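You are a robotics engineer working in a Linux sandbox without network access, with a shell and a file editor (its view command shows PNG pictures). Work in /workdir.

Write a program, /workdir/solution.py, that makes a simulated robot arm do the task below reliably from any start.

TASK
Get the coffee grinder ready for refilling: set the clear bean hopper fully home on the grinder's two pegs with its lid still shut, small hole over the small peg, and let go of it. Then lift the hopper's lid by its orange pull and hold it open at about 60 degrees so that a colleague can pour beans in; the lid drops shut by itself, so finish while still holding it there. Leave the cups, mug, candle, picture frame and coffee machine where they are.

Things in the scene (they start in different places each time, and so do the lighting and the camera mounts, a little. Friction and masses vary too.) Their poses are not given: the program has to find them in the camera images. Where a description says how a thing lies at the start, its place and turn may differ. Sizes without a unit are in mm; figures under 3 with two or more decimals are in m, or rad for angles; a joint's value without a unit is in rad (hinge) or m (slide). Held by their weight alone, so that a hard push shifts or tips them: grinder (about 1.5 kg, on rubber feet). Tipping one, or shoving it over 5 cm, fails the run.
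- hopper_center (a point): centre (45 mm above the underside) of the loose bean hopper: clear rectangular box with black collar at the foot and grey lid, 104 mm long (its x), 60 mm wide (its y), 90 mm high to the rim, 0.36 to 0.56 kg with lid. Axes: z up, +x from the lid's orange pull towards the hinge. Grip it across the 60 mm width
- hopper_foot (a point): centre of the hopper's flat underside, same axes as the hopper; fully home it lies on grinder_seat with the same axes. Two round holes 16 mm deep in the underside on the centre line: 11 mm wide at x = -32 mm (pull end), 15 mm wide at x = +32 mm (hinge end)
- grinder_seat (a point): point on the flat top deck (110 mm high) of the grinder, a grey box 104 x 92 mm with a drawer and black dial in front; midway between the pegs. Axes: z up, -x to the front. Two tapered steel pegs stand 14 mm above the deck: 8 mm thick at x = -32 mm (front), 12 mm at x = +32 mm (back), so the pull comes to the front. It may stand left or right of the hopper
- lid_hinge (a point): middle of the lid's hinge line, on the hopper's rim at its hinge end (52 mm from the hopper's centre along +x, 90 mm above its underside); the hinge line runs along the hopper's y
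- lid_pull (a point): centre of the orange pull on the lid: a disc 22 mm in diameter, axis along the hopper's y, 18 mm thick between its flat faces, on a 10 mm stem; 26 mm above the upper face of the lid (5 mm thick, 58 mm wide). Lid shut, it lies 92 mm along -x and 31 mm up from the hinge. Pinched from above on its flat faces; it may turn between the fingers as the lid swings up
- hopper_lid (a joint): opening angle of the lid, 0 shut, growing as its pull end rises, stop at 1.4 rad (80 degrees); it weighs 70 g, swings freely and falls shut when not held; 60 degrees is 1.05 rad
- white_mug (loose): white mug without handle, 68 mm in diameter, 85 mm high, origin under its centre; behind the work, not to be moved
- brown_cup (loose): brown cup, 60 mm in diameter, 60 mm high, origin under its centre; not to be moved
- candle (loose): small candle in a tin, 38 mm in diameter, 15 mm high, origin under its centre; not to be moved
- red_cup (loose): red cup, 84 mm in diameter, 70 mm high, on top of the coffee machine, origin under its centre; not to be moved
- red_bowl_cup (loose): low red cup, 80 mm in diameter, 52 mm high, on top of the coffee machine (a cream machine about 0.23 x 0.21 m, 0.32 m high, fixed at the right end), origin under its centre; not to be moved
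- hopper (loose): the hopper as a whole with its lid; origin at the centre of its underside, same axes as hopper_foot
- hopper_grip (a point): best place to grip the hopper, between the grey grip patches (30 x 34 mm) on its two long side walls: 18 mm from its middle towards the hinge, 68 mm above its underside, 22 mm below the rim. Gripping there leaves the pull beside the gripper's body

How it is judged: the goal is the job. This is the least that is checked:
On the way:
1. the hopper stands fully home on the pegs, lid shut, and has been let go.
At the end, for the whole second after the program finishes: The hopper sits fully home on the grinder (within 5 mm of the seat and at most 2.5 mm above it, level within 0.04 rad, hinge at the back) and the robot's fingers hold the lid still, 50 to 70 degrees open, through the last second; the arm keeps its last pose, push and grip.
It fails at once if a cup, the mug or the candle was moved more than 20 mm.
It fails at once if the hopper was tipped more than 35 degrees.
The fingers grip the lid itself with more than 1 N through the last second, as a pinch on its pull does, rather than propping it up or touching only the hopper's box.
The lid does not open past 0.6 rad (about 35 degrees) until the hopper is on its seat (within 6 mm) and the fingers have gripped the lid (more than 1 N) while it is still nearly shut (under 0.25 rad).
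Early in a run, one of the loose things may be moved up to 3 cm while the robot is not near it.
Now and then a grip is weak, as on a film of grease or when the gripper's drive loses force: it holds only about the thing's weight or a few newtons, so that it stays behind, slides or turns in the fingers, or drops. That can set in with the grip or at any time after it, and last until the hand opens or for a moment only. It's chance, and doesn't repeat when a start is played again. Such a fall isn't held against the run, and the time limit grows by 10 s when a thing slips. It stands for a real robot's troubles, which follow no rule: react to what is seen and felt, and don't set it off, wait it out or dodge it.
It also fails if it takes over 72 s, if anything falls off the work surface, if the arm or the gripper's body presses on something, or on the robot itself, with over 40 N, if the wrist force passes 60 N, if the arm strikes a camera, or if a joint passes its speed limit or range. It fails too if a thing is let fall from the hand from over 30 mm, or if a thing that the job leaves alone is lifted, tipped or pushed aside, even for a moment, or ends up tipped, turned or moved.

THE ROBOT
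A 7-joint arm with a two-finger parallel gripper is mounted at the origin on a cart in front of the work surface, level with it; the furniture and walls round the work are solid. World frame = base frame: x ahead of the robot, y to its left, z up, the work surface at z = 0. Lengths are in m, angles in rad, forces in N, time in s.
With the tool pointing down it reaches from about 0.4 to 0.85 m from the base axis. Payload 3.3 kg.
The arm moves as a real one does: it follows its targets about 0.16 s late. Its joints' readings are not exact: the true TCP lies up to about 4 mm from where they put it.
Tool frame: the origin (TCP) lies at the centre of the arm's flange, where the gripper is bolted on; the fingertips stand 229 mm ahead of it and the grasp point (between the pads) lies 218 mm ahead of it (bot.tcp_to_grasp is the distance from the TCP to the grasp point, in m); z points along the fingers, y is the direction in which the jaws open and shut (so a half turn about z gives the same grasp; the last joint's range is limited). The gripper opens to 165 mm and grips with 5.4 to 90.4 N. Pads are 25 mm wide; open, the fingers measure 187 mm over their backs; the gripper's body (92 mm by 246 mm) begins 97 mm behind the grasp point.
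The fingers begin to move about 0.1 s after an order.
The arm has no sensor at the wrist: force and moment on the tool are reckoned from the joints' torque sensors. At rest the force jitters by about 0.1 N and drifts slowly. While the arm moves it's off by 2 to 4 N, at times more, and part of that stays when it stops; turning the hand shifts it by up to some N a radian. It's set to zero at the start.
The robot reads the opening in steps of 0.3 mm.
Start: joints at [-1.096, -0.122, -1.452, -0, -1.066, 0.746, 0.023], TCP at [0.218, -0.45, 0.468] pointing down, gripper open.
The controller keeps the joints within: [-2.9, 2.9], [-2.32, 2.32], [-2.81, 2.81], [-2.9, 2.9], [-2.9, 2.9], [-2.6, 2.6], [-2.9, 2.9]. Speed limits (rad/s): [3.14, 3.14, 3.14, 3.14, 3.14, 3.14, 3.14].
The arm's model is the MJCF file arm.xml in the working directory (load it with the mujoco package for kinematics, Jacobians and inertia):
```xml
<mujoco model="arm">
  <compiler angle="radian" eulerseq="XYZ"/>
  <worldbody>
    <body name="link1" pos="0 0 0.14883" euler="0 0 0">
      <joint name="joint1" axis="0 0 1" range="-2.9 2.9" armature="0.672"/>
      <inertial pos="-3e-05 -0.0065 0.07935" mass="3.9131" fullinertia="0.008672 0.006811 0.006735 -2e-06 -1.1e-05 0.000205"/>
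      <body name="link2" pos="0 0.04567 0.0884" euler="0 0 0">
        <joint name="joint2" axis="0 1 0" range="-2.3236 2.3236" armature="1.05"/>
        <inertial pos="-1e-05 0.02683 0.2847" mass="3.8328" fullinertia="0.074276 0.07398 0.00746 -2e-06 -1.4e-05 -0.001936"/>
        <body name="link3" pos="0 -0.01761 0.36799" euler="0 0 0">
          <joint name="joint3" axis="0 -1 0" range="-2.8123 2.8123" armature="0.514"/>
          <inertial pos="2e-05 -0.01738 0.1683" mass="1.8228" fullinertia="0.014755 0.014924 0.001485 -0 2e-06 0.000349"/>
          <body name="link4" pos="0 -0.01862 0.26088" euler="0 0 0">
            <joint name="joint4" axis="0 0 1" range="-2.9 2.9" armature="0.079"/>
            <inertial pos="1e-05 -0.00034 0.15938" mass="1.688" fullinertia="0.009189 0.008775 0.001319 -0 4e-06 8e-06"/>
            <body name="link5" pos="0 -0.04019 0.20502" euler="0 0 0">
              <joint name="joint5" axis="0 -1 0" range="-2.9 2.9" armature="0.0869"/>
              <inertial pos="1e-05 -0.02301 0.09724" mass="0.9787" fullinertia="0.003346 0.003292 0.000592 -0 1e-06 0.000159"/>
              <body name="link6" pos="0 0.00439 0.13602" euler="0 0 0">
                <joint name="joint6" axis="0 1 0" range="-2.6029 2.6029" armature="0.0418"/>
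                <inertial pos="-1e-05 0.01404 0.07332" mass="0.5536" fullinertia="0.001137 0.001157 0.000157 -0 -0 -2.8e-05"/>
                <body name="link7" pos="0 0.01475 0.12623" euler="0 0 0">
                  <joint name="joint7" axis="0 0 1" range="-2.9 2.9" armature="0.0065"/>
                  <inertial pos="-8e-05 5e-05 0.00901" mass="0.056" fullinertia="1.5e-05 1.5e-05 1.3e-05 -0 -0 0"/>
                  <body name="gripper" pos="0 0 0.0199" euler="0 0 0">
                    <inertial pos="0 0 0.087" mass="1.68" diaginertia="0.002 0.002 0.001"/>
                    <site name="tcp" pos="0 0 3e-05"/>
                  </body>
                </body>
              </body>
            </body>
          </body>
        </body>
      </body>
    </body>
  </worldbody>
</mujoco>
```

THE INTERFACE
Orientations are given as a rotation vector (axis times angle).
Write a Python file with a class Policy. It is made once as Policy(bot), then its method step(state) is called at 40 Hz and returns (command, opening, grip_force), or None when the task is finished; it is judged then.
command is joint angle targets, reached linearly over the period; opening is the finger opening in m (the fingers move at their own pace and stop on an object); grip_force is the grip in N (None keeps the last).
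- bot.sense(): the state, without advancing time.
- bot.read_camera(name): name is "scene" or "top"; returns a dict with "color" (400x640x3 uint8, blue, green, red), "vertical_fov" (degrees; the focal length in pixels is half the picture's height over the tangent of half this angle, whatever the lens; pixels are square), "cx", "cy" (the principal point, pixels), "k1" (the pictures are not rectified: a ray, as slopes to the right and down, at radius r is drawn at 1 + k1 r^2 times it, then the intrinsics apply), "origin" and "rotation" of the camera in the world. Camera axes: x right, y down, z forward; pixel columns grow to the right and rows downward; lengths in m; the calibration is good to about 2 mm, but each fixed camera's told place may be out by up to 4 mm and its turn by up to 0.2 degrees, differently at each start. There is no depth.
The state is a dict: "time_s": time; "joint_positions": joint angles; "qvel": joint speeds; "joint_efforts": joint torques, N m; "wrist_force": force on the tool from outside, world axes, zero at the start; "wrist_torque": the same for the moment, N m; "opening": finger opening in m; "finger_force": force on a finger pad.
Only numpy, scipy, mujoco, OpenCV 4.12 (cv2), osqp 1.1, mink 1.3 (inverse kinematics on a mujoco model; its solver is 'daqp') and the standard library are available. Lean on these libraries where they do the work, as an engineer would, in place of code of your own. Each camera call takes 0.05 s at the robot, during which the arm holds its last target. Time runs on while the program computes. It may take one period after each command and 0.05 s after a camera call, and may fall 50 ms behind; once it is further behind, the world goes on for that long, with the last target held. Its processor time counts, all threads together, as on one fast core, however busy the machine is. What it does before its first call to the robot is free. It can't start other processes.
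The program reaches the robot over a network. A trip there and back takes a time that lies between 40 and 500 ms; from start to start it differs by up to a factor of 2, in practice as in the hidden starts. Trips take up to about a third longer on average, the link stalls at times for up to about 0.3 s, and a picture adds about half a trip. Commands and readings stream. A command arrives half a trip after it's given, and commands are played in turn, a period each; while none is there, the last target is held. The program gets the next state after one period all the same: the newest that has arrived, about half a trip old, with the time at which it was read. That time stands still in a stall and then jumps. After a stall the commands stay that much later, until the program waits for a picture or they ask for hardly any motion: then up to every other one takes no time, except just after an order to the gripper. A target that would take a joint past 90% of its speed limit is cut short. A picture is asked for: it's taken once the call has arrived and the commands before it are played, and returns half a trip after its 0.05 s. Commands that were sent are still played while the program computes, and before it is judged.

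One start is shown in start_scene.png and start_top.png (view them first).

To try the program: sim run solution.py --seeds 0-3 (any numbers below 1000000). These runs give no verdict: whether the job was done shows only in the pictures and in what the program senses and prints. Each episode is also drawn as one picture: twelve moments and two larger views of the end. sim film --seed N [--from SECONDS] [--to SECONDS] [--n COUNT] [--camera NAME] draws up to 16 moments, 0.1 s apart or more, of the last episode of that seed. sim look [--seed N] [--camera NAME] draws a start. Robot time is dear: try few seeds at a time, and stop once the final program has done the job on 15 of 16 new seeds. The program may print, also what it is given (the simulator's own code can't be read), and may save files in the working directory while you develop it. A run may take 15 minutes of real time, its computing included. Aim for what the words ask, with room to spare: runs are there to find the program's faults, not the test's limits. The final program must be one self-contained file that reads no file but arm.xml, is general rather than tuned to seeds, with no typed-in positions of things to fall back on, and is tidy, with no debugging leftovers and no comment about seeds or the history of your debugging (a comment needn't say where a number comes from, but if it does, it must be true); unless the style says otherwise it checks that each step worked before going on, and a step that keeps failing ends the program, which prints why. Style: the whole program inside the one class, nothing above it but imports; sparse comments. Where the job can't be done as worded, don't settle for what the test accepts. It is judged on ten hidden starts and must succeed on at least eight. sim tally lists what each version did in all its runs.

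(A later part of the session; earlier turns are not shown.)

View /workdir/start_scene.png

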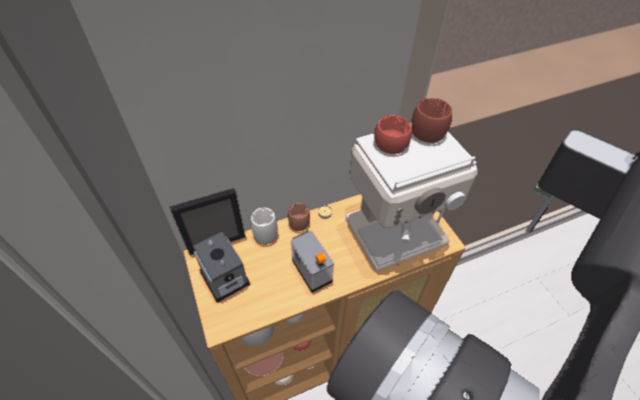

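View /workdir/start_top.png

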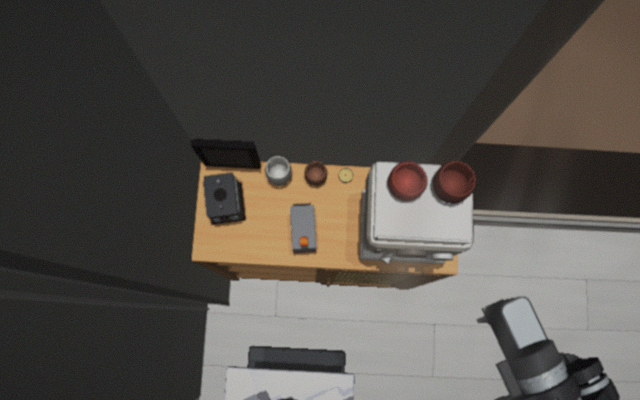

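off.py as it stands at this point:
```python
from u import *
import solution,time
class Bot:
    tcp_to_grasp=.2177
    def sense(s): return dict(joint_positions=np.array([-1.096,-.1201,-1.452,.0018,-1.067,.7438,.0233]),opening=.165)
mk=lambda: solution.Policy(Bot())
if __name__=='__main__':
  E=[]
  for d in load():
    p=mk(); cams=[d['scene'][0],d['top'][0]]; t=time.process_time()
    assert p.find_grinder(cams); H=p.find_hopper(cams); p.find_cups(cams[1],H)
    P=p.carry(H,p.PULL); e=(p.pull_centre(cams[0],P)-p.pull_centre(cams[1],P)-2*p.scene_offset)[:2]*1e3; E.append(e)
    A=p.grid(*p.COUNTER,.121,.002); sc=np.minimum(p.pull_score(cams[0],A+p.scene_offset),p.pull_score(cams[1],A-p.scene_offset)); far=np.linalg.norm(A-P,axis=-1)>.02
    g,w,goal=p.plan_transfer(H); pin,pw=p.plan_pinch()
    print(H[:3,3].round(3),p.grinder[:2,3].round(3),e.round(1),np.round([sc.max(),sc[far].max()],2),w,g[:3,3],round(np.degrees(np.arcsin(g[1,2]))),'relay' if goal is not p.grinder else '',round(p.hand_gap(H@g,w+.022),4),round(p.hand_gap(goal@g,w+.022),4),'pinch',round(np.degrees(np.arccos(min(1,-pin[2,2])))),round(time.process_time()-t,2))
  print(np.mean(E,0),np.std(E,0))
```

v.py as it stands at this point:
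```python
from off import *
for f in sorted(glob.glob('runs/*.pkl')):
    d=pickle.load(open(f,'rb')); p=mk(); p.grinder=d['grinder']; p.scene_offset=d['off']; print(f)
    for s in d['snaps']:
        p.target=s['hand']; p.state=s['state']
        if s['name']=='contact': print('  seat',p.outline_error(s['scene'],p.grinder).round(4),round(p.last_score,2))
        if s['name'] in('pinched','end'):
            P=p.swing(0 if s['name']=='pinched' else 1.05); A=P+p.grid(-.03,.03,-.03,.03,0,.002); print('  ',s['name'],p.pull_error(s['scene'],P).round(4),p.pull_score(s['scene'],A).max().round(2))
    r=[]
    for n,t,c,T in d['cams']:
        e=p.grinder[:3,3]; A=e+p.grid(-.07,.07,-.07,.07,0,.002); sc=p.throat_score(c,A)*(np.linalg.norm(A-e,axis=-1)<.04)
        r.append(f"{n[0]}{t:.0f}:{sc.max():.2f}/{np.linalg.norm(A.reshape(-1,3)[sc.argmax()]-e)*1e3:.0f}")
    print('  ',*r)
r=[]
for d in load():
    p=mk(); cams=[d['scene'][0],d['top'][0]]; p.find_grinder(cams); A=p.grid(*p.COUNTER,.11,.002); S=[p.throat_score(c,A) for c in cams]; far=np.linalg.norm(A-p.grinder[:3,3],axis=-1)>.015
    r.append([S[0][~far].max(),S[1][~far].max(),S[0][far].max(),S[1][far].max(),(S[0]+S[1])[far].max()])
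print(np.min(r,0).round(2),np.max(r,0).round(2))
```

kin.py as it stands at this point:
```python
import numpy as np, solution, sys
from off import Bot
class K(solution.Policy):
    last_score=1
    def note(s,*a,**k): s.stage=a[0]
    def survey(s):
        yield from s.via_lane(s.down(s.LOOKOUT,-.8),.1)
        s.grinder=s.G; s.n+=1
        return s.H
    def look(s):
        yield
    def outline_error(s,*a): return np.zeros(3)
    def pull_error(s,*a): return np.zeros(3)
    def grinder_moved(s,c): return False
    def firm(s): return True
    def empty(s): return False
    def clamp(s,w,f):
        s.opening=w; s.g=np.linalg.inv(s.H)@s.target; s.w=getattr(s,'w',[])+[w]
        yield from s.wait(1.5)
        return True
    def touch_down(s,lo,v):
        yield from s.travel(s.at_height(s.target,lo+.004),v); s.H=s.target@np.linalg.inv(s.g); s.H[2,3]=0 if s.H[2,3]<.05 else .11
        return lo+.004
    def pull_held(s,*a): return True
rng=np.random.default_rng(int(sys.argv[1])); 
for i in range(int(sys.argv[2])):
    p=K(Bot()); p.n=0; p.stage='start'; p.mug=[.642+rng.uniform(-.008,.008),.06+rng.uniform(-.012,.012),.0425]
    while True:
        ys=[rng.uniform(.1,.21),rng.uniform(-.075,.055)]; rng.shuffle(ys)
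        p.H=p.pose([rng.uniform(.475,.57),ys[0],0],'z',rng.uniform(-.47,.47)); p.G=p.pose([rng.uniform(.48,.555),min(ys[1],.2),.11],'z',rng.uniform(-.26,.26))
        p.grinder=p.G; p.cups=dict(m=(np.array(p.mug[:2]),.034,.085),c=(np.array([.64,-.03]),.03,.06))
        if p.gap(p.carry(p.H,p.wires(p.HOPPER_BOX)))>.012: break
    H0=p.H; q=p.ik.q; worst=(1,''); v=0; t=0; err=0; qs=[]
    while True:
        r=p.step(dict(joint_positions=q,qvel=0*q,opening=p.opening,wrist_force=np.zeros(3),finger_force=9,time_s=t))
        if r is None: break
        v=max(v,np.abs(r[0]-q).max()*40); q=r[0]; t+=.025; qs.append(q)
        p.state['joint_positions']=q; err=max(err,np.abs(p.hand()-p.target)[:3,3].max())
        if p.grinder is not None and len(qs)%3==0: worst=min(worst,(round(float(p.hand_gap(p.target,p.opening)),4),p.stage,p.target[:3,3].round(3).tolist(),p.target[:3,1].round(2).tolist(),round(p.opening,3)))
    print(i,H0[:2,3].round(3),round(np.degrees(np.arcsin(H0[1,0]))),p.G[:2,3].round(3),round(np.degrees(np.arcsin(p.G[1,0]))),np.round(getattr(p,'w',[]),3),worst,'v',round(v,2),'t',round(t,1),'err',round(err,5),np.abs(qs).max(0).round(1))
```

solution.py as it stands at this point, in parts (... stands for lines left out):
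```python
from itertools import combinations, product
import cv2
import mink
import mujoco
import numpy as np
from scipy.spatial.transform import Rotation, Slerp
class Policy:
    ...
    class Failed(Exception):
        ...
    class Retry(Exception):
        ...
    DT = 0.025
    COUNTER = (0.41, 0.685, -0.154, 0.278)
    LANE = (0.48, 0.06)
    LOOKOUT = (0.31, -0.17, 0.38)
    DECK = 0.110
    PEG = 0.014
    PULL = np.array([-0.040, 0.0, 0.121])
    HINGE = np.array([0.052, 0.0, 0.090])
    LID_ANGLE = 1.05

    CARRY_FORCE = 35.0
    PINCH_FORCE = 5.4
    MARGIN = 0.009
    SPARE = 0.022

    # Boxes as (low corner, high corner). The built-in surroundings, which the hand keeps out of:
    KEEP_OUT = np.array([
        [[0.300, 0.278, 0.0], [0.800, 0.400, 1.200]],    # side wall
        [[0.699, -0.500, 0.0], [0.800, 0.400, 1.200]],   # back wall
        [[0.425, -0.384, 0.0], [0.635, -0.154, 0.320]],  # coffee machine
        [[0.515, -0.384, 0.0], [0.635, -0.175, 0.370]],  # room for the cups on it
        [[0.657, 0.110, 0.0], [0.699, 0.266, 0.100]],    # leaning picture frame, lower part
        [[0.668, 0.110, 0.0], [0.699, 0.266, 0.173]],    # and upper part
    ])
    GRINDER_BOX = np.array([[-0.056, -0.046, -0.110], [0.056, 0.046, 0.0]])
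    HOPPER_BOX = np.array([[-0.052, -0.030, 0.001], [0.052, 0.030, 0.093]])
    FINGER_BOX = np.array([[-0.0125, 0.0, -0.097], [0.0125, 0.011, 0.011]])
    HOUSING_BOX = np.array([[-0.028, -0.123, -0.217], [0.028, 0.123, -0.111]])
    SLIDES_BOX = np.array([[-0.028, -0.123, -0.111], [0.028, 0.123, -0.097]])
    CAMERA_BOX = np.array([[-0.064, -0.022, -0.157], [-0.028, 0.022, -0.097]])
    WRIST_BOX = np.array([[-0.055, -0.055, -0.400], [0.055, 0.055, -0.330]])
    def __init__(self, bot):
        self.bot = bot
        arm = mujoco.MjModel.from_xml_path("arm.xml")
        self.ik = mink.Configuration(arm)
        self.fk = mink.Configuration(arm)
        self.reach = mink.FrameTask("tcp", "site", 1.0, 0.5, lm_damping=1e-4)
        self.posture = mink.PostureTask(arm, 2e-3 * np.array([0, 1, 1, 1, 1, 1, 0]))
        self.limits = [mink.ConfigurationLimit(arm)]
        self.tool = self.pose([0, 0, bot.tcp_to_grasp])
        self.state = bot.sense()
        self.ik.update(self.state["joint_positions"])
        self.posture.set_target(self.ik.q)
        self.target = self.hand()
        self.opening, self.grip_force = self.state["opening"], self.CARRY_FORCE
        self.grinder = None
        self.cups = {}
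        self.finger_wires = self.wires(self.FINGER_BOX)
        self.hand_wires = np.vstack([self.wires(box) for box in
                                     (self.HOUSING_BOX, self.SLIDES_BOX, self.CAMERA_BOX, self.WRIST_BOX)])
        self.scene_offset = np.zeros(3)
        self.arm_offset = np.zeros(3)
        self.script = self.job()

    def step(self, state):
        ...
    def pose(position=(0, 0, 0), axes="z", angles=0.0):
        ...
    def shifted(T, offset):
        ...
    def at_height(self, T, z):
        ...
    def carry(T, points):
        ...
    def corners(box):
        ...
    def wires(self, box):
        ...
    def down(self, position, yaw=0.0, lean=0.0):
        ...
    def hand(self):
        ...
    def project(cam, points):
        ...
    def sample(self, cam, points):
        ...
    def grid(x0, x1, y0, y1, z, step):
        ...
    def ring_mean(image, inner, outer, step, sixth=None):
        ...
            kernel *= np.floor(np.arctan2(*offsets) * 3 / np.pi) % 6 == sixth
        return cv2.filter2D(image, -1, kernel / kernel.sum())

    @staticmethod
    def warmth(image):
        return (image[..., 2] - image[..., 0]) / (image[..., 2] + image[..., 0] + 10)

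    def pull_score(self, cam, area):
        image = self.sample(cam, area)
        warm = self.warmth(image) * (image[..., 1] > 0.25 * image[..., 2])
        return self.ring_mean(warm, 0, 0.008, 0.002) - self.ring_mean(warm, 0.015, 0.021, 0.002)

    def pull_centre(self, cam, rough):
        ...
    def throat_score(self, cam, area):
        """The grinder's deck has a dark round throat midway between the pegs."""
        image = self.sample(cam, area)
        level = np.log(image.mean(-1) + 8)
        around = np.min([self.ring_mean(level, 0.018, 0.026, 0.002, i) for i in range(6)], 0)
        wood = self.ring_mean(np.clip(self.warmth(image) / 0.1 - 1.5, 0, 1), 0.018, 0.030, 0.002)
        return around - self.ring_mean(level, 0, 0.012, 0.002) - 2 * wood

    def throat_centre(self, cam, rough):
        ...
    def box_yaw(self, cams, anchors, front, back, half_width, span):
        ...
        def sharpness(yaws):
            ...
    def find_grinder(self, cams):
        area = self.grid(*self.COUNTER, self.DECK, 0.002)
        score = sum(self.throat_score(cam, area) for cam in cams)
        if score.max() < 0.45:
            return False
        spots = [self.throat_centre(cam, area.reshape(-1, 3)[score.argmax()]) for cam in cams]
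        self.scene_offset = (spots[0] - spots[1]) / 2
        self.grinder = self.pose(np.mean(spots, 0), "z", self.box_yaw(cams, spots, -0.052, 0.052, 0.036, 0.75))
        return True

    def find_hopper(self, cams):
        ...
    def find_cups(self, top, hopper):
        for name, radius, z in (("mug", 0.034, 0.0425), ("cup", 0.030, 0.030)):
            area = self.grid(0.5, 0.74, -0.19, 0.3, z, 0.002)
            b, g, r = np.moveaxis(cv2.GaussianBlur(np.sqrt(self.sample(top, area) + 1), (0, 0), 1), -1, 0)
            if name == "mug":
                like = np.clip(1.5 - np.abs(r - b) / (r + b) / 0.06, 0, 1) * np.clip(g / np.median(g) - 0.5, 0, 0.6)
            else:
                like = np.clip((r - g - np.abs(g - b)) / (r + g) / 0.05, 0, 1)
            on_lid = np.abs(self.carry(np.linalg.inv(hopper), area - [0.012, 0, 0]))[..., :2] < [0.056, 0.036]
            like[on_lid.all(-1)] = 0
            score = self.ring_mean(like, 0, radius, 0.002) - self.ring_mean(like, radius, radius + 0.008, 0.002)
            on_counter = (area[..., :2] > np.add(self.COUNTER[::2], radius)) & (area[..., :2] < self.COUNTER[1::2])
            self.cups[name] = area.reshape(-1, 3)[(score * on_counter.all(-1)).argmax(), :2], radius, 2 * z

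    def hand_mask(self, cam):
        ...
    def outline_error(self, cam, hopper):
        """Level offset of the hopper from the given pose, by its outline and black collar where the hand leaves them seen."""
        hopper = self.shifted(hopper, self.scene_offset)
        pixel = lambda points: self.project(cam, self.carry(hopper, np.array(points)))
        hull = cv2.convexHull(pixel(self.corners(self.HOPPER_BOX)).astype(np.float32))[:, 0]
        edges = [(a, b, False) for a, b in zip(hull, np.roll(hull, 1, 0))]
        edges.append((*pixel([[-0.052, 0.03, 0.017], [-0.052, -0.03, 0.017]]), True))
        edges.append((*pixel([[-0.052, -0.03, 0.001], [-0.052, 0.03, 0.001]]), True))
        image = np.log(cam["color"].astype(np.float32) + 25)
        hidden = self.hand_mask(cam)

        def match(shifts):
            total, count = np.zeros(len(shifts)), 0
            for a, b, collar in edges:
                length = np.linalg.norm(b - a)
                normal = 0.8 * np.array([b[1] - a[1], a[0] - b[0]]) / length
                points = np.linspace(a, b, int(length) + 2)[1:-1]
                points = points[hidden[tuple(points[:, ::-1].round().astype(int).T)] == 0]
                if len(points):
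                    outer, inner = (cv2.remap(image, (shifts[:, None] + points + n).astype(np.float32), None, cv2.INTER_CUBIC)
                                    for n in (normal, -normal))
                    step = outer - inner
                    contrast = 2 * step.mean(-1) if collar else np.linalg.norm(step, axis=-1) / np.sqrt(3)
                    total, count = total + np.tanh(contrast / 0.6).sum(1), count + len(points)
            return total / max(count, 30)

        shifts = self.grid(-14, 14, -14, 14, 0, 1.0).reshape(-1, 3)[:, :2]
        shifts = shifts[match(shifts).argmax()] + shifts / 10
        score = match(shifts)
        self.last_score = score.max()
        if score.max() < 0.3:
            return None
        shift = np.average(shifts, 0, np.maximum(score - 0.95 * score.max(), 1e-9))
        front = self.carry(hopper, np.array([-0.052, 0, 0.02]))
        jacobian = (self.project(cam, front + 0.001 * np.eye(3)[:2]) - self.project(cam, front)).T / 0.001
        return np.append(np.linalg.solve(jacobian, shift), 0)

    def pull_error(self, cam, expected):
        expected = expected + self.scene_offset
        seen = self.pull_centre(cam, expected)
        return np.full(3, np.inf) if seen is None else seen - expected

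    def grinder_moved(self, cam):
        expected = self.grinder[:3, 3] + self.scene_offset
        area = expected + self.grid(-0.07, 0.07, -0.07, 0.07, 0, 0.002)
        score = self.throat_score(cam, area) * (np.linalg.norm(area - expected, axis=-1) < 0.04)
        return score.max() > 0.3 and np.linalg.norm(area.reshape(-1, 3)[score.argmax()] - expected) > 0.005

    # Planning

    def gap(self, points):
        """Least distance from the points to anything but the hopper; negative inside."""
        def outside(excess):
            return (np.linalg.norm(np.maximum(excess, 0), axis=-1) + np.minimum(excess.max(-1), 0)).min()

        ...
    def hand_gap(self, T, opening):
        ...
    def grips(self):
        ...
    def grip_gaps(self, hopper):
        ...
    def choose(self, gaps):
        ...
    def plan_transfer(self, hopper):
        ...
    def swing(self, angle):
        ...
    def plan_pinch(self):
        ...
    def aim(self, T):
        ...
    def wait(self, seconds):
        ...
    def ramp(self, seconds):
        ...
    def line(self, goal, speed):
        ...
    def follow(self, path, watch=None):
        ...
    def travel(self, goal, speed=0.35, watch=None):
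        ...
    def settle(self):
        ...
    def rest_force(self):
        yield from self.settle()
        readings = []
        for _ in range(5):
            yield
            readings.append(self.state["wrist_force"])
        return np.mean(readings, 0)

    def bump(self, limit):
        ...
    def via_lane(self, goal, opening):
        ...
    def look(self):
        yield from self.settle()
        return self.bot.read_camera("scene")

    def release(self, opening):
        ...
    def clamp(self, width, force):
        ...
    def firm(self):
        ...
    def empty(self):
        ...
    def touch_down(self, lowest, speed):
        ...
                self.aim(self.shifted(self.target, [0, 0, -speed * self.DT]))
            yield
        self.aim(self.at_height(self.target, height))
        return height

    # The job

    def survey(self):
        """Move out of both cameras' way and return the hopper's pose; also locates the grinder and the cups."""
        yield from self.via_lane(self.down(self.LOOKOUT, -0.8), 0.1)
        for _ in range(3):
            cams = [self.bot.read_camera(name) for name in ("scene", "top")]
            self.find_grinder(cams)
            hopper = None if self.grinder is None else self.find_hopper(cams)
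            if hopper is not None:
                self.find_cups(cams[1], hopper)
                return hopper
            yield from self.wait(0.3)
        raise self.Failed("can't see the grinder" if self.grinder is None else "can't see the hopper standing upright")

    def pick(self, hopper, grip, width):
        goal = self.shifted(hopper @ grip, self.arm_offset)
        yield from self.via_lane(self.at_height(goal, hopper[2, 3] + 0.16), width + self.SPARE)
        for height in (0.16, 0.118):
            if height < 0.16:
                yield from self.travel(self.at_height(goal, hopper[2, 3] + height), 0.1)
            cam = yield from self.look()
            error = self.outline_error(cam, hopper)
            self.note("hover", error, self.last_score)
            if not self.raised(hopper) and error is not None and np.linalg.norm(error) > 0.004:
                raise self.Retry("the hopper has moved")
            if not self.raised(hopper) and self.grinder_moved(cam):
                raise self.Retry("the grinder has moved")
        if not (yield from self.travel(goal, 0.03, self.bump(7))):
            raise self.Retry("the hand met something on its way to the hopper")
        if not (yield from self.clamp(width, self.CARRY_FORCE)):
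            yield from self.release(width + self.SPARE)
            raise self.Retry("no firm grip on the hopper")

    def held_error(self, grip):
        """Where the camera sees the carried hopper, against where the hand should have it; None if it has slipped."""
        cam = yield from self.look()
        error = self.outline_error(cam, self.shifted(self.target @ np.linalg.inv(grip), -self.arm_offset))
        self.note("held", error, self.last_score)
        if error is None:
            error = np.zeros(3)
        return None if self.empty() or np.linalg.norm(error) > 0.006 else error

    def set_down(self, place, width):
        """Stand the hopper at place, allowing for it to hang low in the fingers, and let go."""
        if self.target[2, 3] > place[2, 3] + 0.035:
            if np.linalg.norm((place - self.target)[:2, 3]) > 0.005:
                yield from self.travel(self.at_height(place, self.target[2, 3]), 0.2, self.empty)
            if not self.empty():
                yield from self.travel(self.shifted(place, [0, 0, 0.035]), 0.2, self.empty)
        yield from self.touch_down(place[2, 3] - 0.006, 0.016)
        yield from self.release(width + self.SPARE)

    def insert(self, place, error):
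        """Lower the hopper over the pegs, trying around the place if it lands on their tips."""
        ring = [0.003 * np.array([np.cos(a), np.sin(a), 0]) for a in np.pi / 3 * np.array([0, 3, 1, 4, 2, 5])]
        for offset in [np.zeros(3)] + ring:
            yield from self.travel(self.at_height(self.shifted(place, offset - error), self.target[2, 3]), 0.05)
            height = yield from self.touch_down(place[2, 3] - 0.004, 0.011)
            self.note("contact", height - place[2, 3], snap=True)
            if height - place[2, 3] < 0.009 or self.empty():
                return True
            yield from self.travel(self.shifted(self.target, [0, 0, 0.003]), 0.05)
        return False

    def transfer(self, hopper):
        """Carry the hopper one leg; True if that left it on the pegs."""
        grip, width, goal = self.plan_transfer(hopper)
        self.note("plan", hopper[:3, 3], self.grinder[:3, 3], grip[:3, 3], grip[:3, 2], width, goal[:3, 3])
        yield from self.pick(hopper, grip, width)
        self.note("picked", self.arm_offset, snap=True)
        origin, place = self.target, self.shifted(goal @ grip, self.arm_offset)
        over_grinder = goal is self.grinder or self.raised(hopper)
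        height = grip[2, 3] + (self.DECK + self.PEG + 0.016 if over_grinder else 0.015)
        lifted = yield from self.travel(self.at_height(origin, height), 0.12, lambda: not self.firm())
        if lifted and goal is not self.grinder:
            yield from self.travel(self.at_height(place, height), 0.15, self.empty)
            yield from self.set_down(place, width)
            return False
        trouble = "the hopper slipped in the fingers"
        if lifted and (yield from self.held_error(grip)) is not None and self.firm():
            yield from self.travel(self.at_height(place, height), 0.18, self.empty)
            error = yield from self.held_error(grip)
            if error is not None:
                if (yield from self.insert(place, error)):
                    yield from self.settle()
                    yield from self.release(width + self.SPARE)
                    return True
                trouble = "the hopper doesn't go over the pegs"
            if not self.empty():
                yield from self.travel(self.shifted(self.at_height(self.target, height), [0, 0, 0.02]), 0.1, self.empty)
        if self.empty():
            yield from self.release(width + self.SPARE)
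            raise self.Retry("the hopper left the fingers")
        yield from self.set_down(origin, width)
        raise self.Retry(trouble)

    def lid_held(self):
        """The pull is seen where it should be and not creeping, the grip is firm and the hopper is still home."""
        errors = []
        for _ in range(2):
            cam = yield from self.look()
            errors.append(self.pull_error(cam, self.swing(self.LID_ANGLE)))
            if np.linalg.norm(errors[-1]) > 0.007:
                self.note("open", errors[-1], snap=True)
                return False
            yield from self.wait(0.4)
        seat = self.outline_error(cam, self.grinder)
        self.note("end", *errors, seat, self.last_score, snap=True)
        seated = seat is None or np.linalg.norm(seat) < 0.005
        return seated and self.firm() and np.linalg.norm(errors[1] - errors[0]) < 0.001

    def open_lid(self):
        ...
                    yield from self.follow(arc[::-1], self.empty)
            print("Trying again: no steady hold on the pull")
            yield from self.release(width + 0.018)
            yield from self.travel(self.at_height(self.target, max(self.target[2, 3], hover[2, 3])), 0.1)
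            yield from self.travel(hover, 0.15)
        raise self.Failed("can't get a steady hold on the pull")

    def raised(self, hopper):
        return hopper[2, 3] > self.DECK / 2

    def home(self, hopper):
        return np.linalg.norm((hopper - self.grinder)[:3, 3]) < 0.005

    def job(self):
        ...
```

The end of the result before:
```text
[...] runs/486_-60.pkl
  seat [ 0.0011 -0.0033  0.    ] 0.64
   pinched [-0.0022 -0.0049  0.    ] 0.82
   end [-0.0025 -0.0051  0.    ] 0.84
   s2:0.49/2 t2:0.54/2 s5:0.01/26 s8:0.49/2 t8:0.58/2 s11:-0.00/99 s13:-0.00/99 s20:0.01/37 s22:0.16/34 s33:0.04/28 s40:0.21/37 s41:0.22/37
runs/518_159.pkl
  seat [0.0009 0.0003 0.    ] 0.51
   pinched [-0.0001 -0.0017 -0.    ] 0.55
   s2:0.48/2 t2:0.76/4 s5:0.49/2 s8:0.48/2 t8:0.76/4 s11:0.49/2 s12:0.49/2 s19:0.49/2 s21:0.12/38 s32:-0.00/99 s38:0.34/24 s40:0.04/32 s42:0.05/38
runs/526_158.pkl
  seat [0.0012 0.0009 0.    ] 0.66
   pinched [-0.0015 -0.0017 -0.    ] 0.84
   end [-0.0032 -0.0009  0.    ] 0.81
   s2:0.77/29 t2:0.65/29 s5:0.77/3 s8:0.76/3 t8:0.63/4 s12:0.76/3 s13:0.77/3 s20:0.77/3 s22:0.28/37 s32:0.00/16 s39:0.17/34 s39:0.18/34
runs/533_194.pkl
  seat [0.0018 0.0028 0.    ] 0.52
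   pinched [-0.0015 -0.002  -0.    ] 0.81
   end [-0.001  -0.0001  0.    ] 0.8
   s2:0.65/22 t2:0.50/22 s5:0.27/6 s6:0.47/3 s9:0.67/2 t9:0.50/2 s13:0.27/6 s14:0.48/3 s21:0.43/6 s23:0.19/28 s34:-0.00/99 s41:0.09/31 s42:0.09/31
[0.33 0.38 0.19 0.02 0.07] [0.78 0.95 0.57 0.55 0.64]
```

```bash
cd /workdir; cat > v.py <<'E'
from off import *
L=[(d['scene'][0],d['top'][0]) for d in load()]+[tuple(c[2] for c in pickle.load(open(f,'rb'))['cams'][:2]) for f in glob.glob('runs/*.pkl')]
for cams in L:
    p=mk(); p.find_grinder(cams); A=p.grid(*p.COUNTER,.11,.002); S=[p.throat_score(c,A) for c in cams]; far=np.linalg.norm(A-p.grinder[:3,3],axis=-1)>.015
    T=S[0]+S[1]; M=np.minimum(*[cv2.dilate(s,np.ones((5,5))) for s in S])
    print(np.round([T[~far].max(),T[far].max(),M[~far].max(),M[far].max()],2),A[far][T[far].argmax()][:2].round(2),p.grinder[:2,3].round(2))
E
python v.py
```

```text
[1.62 0.31 0.78 0.12] [0.67 0.13] [0.48 0.04]
[1.23 0.49 0.65 0.14] [0.69 0.26] [0.52 0.13]
[1.1  0.6  0.47 0.08] [0.69 0.26] [0.52 0.16]
[1.09 0.35 0.46 0.1 ] [0.67 0.12] [ 0.49 -0.04]
[0.83 0.26 0.42 0.1 ] [0.69 0.26] [0.51 0.14]
[1.27 0.37 0.5  0.07] [0.67 0.25] [0.53 0.13]
[0.9  0.39 0.47 0.08] [0.69 0.26] [0.5  0.04]
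[1.64 0.38 0.72 0.11] [0.66 0.12] [0.48 0.11]
[0.96 0.62 0.47 0.17] [0.69 0.26] [ 0.51 -0.05]
[1.05 0.33 0.46 0.08] [0.69 0.26] [0.53 0.17]
[0.95 0.26 0.48 0.1 ] [0.67 0.12] [0.54 0.18]
[0.91 0.33 0.33 0.11] [0.67 0.13] [ 0.5  -0.07]
[1.04 0.39 0.38 0.13] [0.69 0.26] [0.49 0.03]
[1.23 0.42 0.59 0.09] [0.69 0.26] [ 0.52 -0.  ]
[0.92 0.07 0.38 0.05] [0.69 0.06] [0.52 0.14]
[1.22 0.3  0.5  0.08] [0.67 0.12] [0.53 0.  ]
[1.09 0.18 0.51 0.13] [0.69 0.26] [ 0.51 -0.05]
[0.94 0.07 0.39 0.  ] [0.69 0.26] [0.55 0.15]
[1.12 0.3  0.62 0.14] [0.67 0.12] [0.52 0.02]
[1.02 0.52 0.49 0.2 ] [0.69 0.25] [ 0.49 -0.06]
[1.09 0.24 0.5  0.1 ] [0.69 0.26] [0.51 0.2 ]
[1.03 0.35 0.47 0.11] [0.69 0.26] [ 0.52 -0.04]
[1.5  0.64 0.6  0.14] [0.69 0.25] [0.49 0.14]
[1.21 0.26 0.51 0.1 ] [0.67 0.13] [0.49 0.17]
[0.8  0.11 0.35 0.07] [0.67 0.12] [0.49 0.12]
[1.02 0.28 0.4  0.1 ] [0.67 0.26] [ 0.53 -0.01]
[1.38 0.45 0.72 0.18] [0.69 0.26] [ 0.49 -0.01]
[1.23 0.6  0.65 0.14] [0.69 0.26] [0.52 0.13]
[1.02 0.58 0.49 0.28] [0.69 0.25] [ 0.49 -0.06]
[0.76 0.44 0.21 0.1 ] [0.69 0.25] [ 0.48 -0.01]
[1.09 0.23 0.49 0.1 ] [0.69 0.26] [0.51 0.2 ]
[1.12 0.57 0.48 0.08] [0.69 0.26] [0.52 0.16]
[1.62 0.27 0.78 0.12] [0.67 0.13] [0.48 0.04]
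```

```bash
cd /workdir; python - <<'E'
s=open('solution.py').read()
def rep(a,b,n=1):
    global s
    assert s.count(a)>=1,a
    s=s.replace(a,b)
def block(a,b,new):
    global s
    i=s.index(a); j=s.index(b,i) if b else len(s); s=s[:i]+new+s[j:]
rep("        return around - self.ring_mean(level, 0, 0.012, 0.002) - 2 * wood",
"        return (around - self.ring_mean(level, 0, 0.012, 0.002) - 2 * wood) * self.on_counter(area, 0.04)")
rep("    def pull_score(self",'''    def on_counter(self, area, inset):
        low, high = np.reshape(self.COUNTER, (2, 2)).T
        return ((area[..., :2] > low + inset) & (area[..., :2] < high - inset)).all(-1)

    def pull_score(self''')
block("            on_counter = (area","            self.cups[name]","")
rep("(score * on_counter.all(-1))","(score * self.on_counter(area, 0.02))")
rep("if score.max() < 0.45:\n            return False","if score.max() < 0.4:\n            return False")
block("    def grinder_moved","    # Planning",'''    def grinder_moved(self, scene):
        """True if neither camera sees the throat in its place and one sees it nearby."""
        area = self.grid(-0.07, 0.07, -0.07, 0.07, 0, 0.002)
        away = np.linalg.norm(area, axis=-1)
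        area += self.grinder[:3, 3]
        score = self.throat_score(scene, area + self.scene_offset)
        if score[away < 0.004].max() < 0.2:
            score = np.maximum(score, self.throat_score(self.bot.read_camera("top"), area - self.scene_offset))
        self.note("grinder", float(score[away < 0.004].max()), float(score[away < 0.04].max()))
        return score[away < 0.004].max() < 0.15 and score[away < 0.04].max() > 0.25

''')
rep("        self.grinder = None\n","        self.grinder = None\n        self.watch_grinder = True\n")
rep("        self.arm_offset = np.zeros(3)\n","        self.arm_offset = np.zeros(3)\n        self.outline_bias = np.zeros(3)\n")
rep("        return np.append(np.linalg.solve(jacobian, shift), 0)","        return np.append(np.linalg.solve(jacobian, shift), 0) - self.outline_bias")
rep("        yield from self.settle()\n        forces, push","        self.grip_force = self.PINCH_FORCE\n        yield from self.settle()\n        forces, push")
block("    def survey","    def set_down",'''    def survey(self):
        """Move out of both cameras' way and return the hopper's pose; also locates the grinder and the cups."""
        yield from self.via_lane(self.down(self.LOOKOUT, -0.8), 0.1)
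        for _ in range(3):
            cams = [self.bot.read_camera(name) for name in ("scene", "top")]
            before = self.grinder
            hopper = None if before is None else self.find_hopper(cams)
            if (hopper is None or not self.raised(hopper)) and self.find_grinder(cams):
                hopper = self.find_hopper(cams)
            if hopper is not None:
                self.find_cups(cams[1], hopper)
                return hopper
            yield from self.wait(0.3)
        raise self.Failed("can't see the grinder" if self.grinder is None else "can't see the hopper standing upright")

    def pick(self, hopper, grip, width):
        goal = self.shifted(hopper @ grip, self.arm_offset)
        above_pull, above_lid = (self.at_height(goal, hopper[2, 3] + z) for z in (0.16, 0.118))
        self.outline_bias = np.zeros(3)
        yield from self.via_lane(above_pull, width + self.SPARE)
        if not self.raised(hopper):
            yield from self.check_unmoved(hopper)
        yield from self.travel(above_lid, 0.1)
        if not self.raised(hopper):
            self.outline_bias = yield from self.check_unmoved(hopper)
        if not (yield from self.travel(goal, 0.035, self.bump(7))):
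            raise self.Retry("the hand met something on its way to the hopper")
        if not (yield from self.clamp(width, self.CARRY_FORCE)):
            yield from self.release(width + self.SPARE)
            raise self.Retry("no firm grip on the hopper")

    def check_unmoved(self, hopper):
        """Returns the small error with which the outline shows the unmoved hopper."""
        cam = yield from self.look()
        error = self.outline_error(cam, hopper)
        self.note("hover", error, self.last_score)
        if error is not None and np.linalg.norm(error) > 0.004:
            raise self.Retry("the hopper has moved")
        if self.grinder_moved(cam):
            raise self.Retry("the grinder has moved")
        return np.zeros(3) if error is None else error

    def held_error(self, cam, grip):
        """Where the camera sees the carried hopper, against where the hand should have it."""
        error = self.outline_error(cam, self.shifted(self.target @ np.linalg.inv(grip), -self.arm_offset))
        self.note("held", error, self.last_score)
        return np.zeros(3) if error is None else error

''')
rep("        self.watch_grinder = True\n","")
rep("            before = self.grinder\n            hopper = None if before is None","            hopper = None if self.grinder is None")
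block("    def insert","    def lid_held",'''    def insert(self, place, error):
        """Lower the hopper over the pegs, trying around the place if it lands on their tips; False if it won't go."""
        slipped = np.linalg.norm(error) > self.SLIP
        ring = [0.003 * np.array([np.cos(a), np.sin(a), 0]) for a in np.pi / 3 * np.array([0, 3, 1, 4, 2, 5])]
        for offset in [np.zeros(3)] if slipped else [-error] + [step - error for step in ring]:
            yield from self.travel(self.at_height(self.shifted(place, offset), self.target[2, 3]), 0.05)
            short = (yield from self.touch_down(place[2, 3] - 0.004, 0.011)) - place[2, 3]
            self.note("contact", short)
            if self.empty():
                return True
            if slipped or short < 0.009:
                # Seen from above and in front, a hopper that stands too high seems to stand too far back.
                seen = self.outline_error((yield from self.look()), self.grinder)
                self.note("seat", seen, self.last_score, snap=True)
                if not slipped if seen is None else abs(seen @ self.grinder[:3, 0]) < 0.004:
                    return True
            yield from self.travel(self.at_height(self.target, place[2, 3] + max(short, self.PEG) + 0.003), 0.05)
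        return False

    def transfer(self, hopper):
        """Carry the hopper one leg; True if that left it on the pegs."""
        grip, width, goal = self.plan_transfer(hopper)
        self.note("plan", hopper[:3, 3], self.grinder[:3, 3], grip[:3, 3], grip[:3, 2], width, goal[:3, 3])
        yield from self.pick(hopper, grip, width)
        self.note("picked", self.arm_offset)
        origin, place = self.target, self.shifted(goal @ grip, self.arm_offset)
        over_grinder = goal is self.grinder or self.raised(hopper)
        height = grip[2, 3] + (self.DECK + self.PEG + 0.016 if over_grinder else 0.015)
        trouble = "the grip on the hopper is slipping"
        if (yield from self.travel(self.at_height(origin, height), 0.12, lambda: not self.firm())):
            if goal is not self.grinder:
                yield from self.travel(self.at_height(place, height), 0.15, self.empty)
                yield from self.set_down(place, width)
                return False
            cam = yield from self.look()
            if not self.raised(hopper) and self.grinder_moved(cam):
                trouble = "the grinder has moved"
            elif self.firm() and np.linalg.norm(self.held_error(cam, grip)) < self.SLIP:
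                if (yield from self.travel(self.at_height(place, height), 0.18, self.empty)):
                    if (yield from self.insert(place, self.held_error((yield from self.look()), grip))):
                        yield from self.release(width + self.SPARE)
                        return True
                    trouble = "the hopper doesn't go over the pegs"
                    yield from self.travel(self.at_height(self.target, max(height, self.target[2, 3] + 0.012)), 0.1)
        yield from self.set_down(origin, width)
        raise self.Retry(trouble)

''')
block("    def set_down","    def insert",'''    def set_down(self, place, width):
        """Stand the hopper at place, allowing for it to hang low in the fingers, and let go."""
        if not self.empty() and np.linalg.norm((place - self.target)[:2, 3]) > 0.005:
            yield from self.travel(self.at_height(place, self.target[2, 3]), 0.2, self.empty)
        if not self.empty() and self.target[2, 3] > place[2, 3] + 0.04:
            yield from self.travel(self.shifted(place, [0, 0, 0.04]), 0.2, self.empty)
        if not self.empty():
            yield from self.touch_down(place[2, 3] - 0.004, 0.016)
        yield from self.release(width + self.SPARE)

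''')
rep("    SPARE = 0.022\n","    SPARE = 0.022\n    SLIP = 0.006\n")
rep("        return np.full(3, np.inf) if seen is None else seen - expected","        return None if seen is None else seen - expected")
block("    def lid_held","    def raised",'''    def lid_held(self, start_error):
        """The pull has neither slipped nor is creeping, the grip is firm and the hopper is still home."""
        errors = [start_error]
        for _ in range(2):
            cam = yield from self.look()
            errors.append(self.pull_error(cam, self.swing(self.LID_ANGLE)))
            yield from self.wait(0.4)
        seat = self.outline_error(cam, self.grinder)
        self.note("end", *errors, seat, self.last_score, snap=True)
        if seat is not None and abs(seat @ self.grinder[:3, 0]) > 0.004:
            return False
        if all(error is not None for error in errors):
            slip, creep = np.linalg.norm(np.diff(errors, axis=0), axis=1)
            if slip > self.SLIP or creep > 0.001:
                return False
        return self.firm()

    def open_lid(self):
        pinch, width = self.plan_pinch()
        hover = self.shifted(pinch, self.arm_offset + [0, 0, 0.06])
        yield from self.via_lane(hover, width + 0.018)
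        for _ in range(4):
            error = self.pull_error((yield from self.look()), self.swing(0))
            self.note("hover", pinch[:3, 2], error, snap=True)
            if error is None or np.linalg.norm(error) > 0.005:
                raise self.Retry("the hopper isn't home on the pegs")
            goal = self.shifted(pinch, self.arm_offset + error)
            reached = yield from self.travel(goal, 0.035, self.bump(7))
            if reached and (yield from self.clamp(width, self.PINCH_FORCE)):
                error = self.pull_error(self.bot.read_camera("scene"), self.swing(0))
                self.note("pinched", self.arm_offset, width)
                # The hand keeps its attitude, so the pull turns between the lightly closed pads.
                arc = [self.shifted(self.target, self.swing(a) - self.swing(0)) for a in self.LID_ANGLE * self.ramp(2.8)]
                if (yield from self.follow(arc, self.empty)):
                    if (yield from self.lid_held(error)):
                        return
                    yield from self.follow(arc[::-1], self.empty)
            print("Trying again: no steady hold on the pull")
            yield from self.release(width + 0.018)
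            yield from self.travel(self.at_height(self.target, max(self.target[2, 3], hover[2, 3])), 0.1)
            yield from self.travel(hover, 0.15)
        raise self.Failed("can't get a steady hold on the pull")

''')
open('solution.py','w').write(s)
k=open('kin.py').read().replace("def pull_held(s,*a): return True","def lid_held(s,*a):\n        yield\n        return True").replace("class K(","Bot.read_camera=lambda *a:None\nclass K(")
open('kin.py','w').write(k)
E
python off.py | tail -2; python kin.py 1 40 | grep "(0.00[0-4]\|Giv\|Try\|Err" | cut -c 1-170; cat solution.py devtail.py > dev.py; rm runs/*; sim run dev.py --seeds 100-105 | cut -c 1-170 | sed 's/| F.*//'
```

```text
[0.495 0.199 0.   ] [ 0.494 -0.012] [ 0.6 -0.9] [0.74 0.11] 0.105 [-0.0005  0.      0.066 ] 0  0.019 0.0554 pinch 0 0.19
[-0.16200916 -0.19783981] [0.70077562 0.79055563]
seed 100: ran (42.89 s, 0.43 s of it while the program computed)
  peaks (forces smoothed over 0.04 s; joint_speed as a share of its limit): {'wrist_N': 10.88, 'joint_speed': 0.57}
  printed:
    1.6 plan [ 0.554  -0.0199  0.    ] [0.5372 0.1474 0.11  ] [-0.0005  0.      0.082 ] [ 0. -0. -1.] 0.105 [0.5372 0.1474 0.11  ] 
    4.8 hover [ 0.0002 -0.0007  0.    ] 0.6164 
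    4.8 grinder -0.1353 0.5571 
    Trying again: the grinder has moved
    8.1 plan [ 0.554  -0.0198  0.    ] [0.5179 0.1557 0.11  ] [-0.0005  0.      0.082 ] [ 0. -0. -1.] 0.105 [0.5179 0.1557 0.11  ] 
    11.4 hover [-0.0002 -0.0008  0.    ] 0.6174 
    11.4 grinder 0.5639 0.5639 
    12.6 hover [-0.0002 -0.0009  0.    ] 0.6703 
    12.6 grinder 0.5618 0.5618 
    15.7 touch 0.1117 0.6206 
    17.0 picked [0.0032 0.0008 0.    ] 
    18.7 grinder 0.5635 0.5635 
    18.7 held [0.0006 0.001  0.    ] 0.7006 
    20.9 held [0.004  0.0017 0.    ] 0.5998 
    25.1 contact 0.0002 
    25.9 seat [0.0007 0.0006 0.    ] 0.5695 
    31.6 hover [ 0.0485  0.2027 -0.978 ] [ 0.0004 -0.002  -0.    ] 
    35.2 touch 0.028 0.7803 
    36.8 pinched [0.0039 0.0036 0.0006] 0.0222 
    41.4 end [-0.0011 -0.0027 -0.    ] [-0.0033 -0.0022  0.    ] [-0.0033 -0.0022  0.    ] [ 0.0008 -0.      0.    ] 0.6231 
    tag 518_156
seed 101: ran (41.74 s, 0.33 s of it while the program computed)
  peaks (forces smoothed over 0.04 s; joint_speed as a share of its limit): {'wrist_N': 10.92, 'joint_speed': 0.62}
  printed:
    1.6 plan [0.5496 0.2114 0.    ] [0.494  0.0114 0.11  ] [-0.0005  0.      0.082 ] [ 0. -0. -1.] 0.105 [0.494  0.0114 0.11  ] 
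    5.1 hover [-0.0234 -0.0157  0.    ] 0.6794 
    Trying again: the hopper has moved
    8.4 plan [0.5257 0.1959 0.    ] [0.494  0.0114 0.11  ] [-0.0005  0.      0.066 ] [ 0. -0. -1.] 0.105 [0.494  0.0114 0.11  ] 
    11.8 hover [ 0.0004 -0.0001  0.    ] 0.6521 
    11.8 grinder 0.6089 0.6089 
    13.2 hover [ 0.0005 -0.0004  0.    ] 0.6688 
    13.2 grinder 0.6172 0.6172 
    17.1 touch 0.107 0.7058 
    18.4 picked [ 0.001   0.0002 -0.    ] 
    20.2 grinder 0.6115 0.6115 
    20.2 held [ 0.0004 -0.      0.    ] 0.7515 
    22.6 held [ 0.001  -0.0021  0.    ] 0.6146 
    26.6 contact -0.0002 
    26.7 seat [ 0.0001 -0.001   0.    ] 0.5644 
    32.0 hover [ 0.  0. -1.] [-0.0006  0.0014 -0.    ] 
    35.9 touch 0.0199 -0.6973 
    36.0 pinched [ 0.001   0.0002 -0.    ] 0.018 
    40.2 end [-0.0011 -0.0012 -0.    ] [-0.0033 -0.0002  0.    ] [-0.0032 -0.0003  0.    ] [-0.0003  0.0011  0.    ] 0.5355 
    tag 494_11
seed 102: ran (42.31 s, 0.34 s of it while the program computed)
  peaks (forces smoothed over 0.04 s; joint_speed as a share of its limit): {'wrist_N': 13.53, 'joint_speed': 0.63}
  printed:
    1.5 plan [ 0.491  -0.0449  0.    ] [0.4904 0.1229 0.11  ] [-0.0005  0.      0.066 ] [ 0. -0. -1.] 0.105 [0.4904 0.1229 0.11  ] 
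    5.0 hover [-0.0211 -0.0042  0.    ] 0.6253 
    Trying again: the hopper has moved
    8.2 plan [ 0.4697 -0.0498  0.    ] [0.4904 0.1229 0.11  ] [-0.0005  0.      0.066 ] [ 0. -0. -1.] 0.105 [0.4904 0.1229 0.11  ] 
    11.4 hover [0.0003 0.0005 0.    ] 0.6353 
    11.4 grinder 0.5044 0.5044 
    12.7 hover [ 0.0005 -0.      0.    ] 0.6766 
    12.7 grinder 0.5056 0.5056 
    16.6 touch 0.108 0.705 
    17.9 picked [0.0015 0.0002 0.    ] 
    19.8 grinder 0.5057 0.5057 
    19.8 held [ 0.0012 -0.0005  0.    ] 0.7528 
    21.9 held [ 0.001  -0.0021  0.    ] 0.6631 
    26.3 contact 0.0002 
    26.4 seat [0.0006 0.0009 0.    ] 0.6488 
    31.3 hover [ 0. -0. -1.] [ 0.0008  0.0005 -0.    ] 
    35.4 touch 0.0202 0.9578 
    36.3 pinched [0.0016 0.0013 0.    ] 0.018 
    40.7 end [-0.0002  0.0002 -0.    ] [-0.0019  0.0015  0.    ] [-0.0019  0.0014  0.    ] [-0.0001  0.0014  0.    ] 0.5113 
    tag 490_123
seed 103: ran (41.13 s, 0.38 s of it while the program computed)
  peaks (forces smoothed over 0.04 s; joint_speed as a share of its limit): {'wrist_N': 12.35, 'joint_speed': 0.72}
  printed:
    1.6 plan [0.5117 0.1072 0.    ] [ 0.5275 -0.0668  0.11  ] [-0.0005  0.      0.066 ] [ 0. -0. -1.] 0.105 [ 0.5275 -0.0668  0.11  ] 
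    4.9 hover [ 0.0007 -0.0003  0.    ] 0.6896 
    4.9 grinder -0.8555 0.587 
    Trying again: the grinder has moved
    8.1 plan [0.5118 0.1072 0.    ] [ 0.5434 -0.046   0.11  ] [-0.0005  0.      0.066 ] [ 0. -0. -1.] 0.105 [ 0.5434 -0.046   0.11  ] 
    11.4 hover [ 0.0008 -0.0001  0.    ] 0.6892 
    11.4 grinder 0.5874 0.5874 
    12.6 hover [ 0.0007 -0.0002  0.    ] 0.7706 
    12.6 grinder 0.3625 0.427 
    16.2 touch 0.1114 0.6229 
    17.5 picked [ 0.0031 -0.0005  0.    ] 
    19.6 grinder 0.6316 0.6316 
    19.6 held [0.0003 0.0004 0.    ] 0.8132 
    21.4 held [-0.      0.0024  0.    ] 0.6023 
    25.5 contact 0.0005 
    25.6 seat [ 0.0007 -0.0009  0.    ] 0.6495 
    31.2 hover [ 0.0218 -0.1177 -0.9928] [ 0.0005 -0.0013 -0.    ] 
    35.2 touch 0.0215 -0.8131 
    35.3 pinched [ 0.0031 -0.0005  0.    ] 0.0205 
    39.6 end [ 0.0004 -0.0051 -0.    ] [-0.0023 -0.0045  0.    ] [-0.0018 -0.0046  0.    ] [-0.0006 -0.0003  0.    ] 0.5344 
    tag 543_-46
seed 104: ran (40.11 s, 0.33 s of it while the program computed)
  peaks (forces smoothed over 0.04 s; joint_speed as a share of its limit): {'wrist_N': 10.35, 'joint_speed': 0.71}
  printed:
    1.6 plan [ 0.5236 -0.0442  0.    ] [0.5683 0.1646 0.11  ] [-0.0005  0.      0.066 ] [ 0.      0.1987 -0.9801] 0.105 [0.5683 0.1646 0.11  ] 
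    4.8 hover [0.0012 0.0005 0.    ] 0.5869 
    4.8 grinder -0.6916 0.7617 
    Trying again: the grinder has moved
    8.0 plan [ 0.5236 -0.0441  0.    ] [0.5611 0.144  0.11  ] [-0.0005  0.      0.066 ] [ 0. -0. -1.] 0.105 [0.5611 0.144  0.11  ] 
    11.3 hover [0.0012 0.0003 0.    ] 0.581 
    11.3 grinder 0.733 0.733 
    12.4 hover [0.001  0.0003 0.    ] 0.588 
    12.4 grinder 0.7333 0.7333 
    15.5 touch 0.1163 0.9548 
    16.6 picked [ 0.0056 -0.0008  0.    ] 
    18.4 grinder 0.7331 0.7331 
    18.4 held [ 0.0005 -0.0013  0.    ] 0.6448 
    20.3 held [ 0.0003 -0.0017  0.    ] 0.6598 
    24.4 contact 0.0004 
    24.5 seat [0.0007 0.0009 0.    ] 0.6062 
    29.9 hover [ 0.0171  0.0882 -0.996 ] [ 0.0007  0.0013 -0.    ] 
    33.6 touch 0.0227 0.6571 
    34.5 pinched [0.0059 0.0006 0.0001] 0.0199 
    38.6 end [ 0.0005  0.0004 -0.    ] [-0.0016  0.0012  0.    ] [-0.0014  0.0012  0.    ] [-0.0002  0.0007  0.    ] 0.5574 
    tag 561_144
seed 105: ran (41.28 s, 0.51 s of it while the program computed)
  peaks (forces smoothed over 0.04 s; joint_speed as a share of its limit): {'wrist_N': 10.4, 'joint_speed': 0.68}
  printed:
    1.6 plan [ 0.497  -0.0061  0.    ] [0.5272 0.2039 0.11  ] [-0.0005  0.      0.066 ] [ 0. -0. -1.] 0.105 [0.5272 0.2039 0.11  ] 
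    4.7 hover [ 0.     -0.0001  0.    ] 0.5714 
    4.7 grinder -0.2113 0.5863 
    Trying again: the grinder has moved
    7.9 plan [ 0.497  -0.0061  0.    ] [0.5232 0.1876 0.11  ] [-0.0005  0.      0.066 ] [ 0. -0. -1.] 0.105 [0.5232 0.1876 0.11  ] 
    11.1 hover [ 0.0001 -0.0002  0.    ] 0.5737 
    11.1 grinder 0.5613 0.5613 
    12.5 hover [-0.     -0.0003  0.    ] 0.6144 
    12.5 grinder 0.5615 0.5615 
    16.4 touch 0.107 0.075 
    16.6 picked [0. 0. 0.] 
    18.4 grinder 0.5604 0.5604 
    18.4 held [0.0015 0.0001 0.    ] 0.6274 
    20.3 held [0.0015 0.0002 0.    ] 0.5009 
    24.7 contact 0.0005 
    24.8 seat [0.0007 0.0001 0.    ] 0.4661 
    30.4 hover [-0.0039  0.3523 -0.9359] [ 0.0001 -0.0002 -0.    ] 
    34.4 touch 0.0252 -0.6248 
    34.6 pinched [0. 0. 0.] 0.0246 
    39.8 end [-0.0007 -0.0016 -0.    ] [-0.     -0.0002  0.    ] [ 0.0001 -0.0004  0.    ] [ 0.0009 -0.0001  0.    ] 0.4444 
    tag 523_188
seed 100 drawn, picture: /workdir/pics/film_44_100.png
seed 101 drawn, picture: /workdir/pics/film_44_101.png
seed 102 drawn, picture: /workdir/pics/film_44_102.png
seed 103 drawn, picture: /workdir/pics/film_44_103.png
seed 104 drawn, picture: /workdir/pics/film_44_104.png
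seed 105 drawn, picture: /workdir/pics/film_44_105.png
6 run
```

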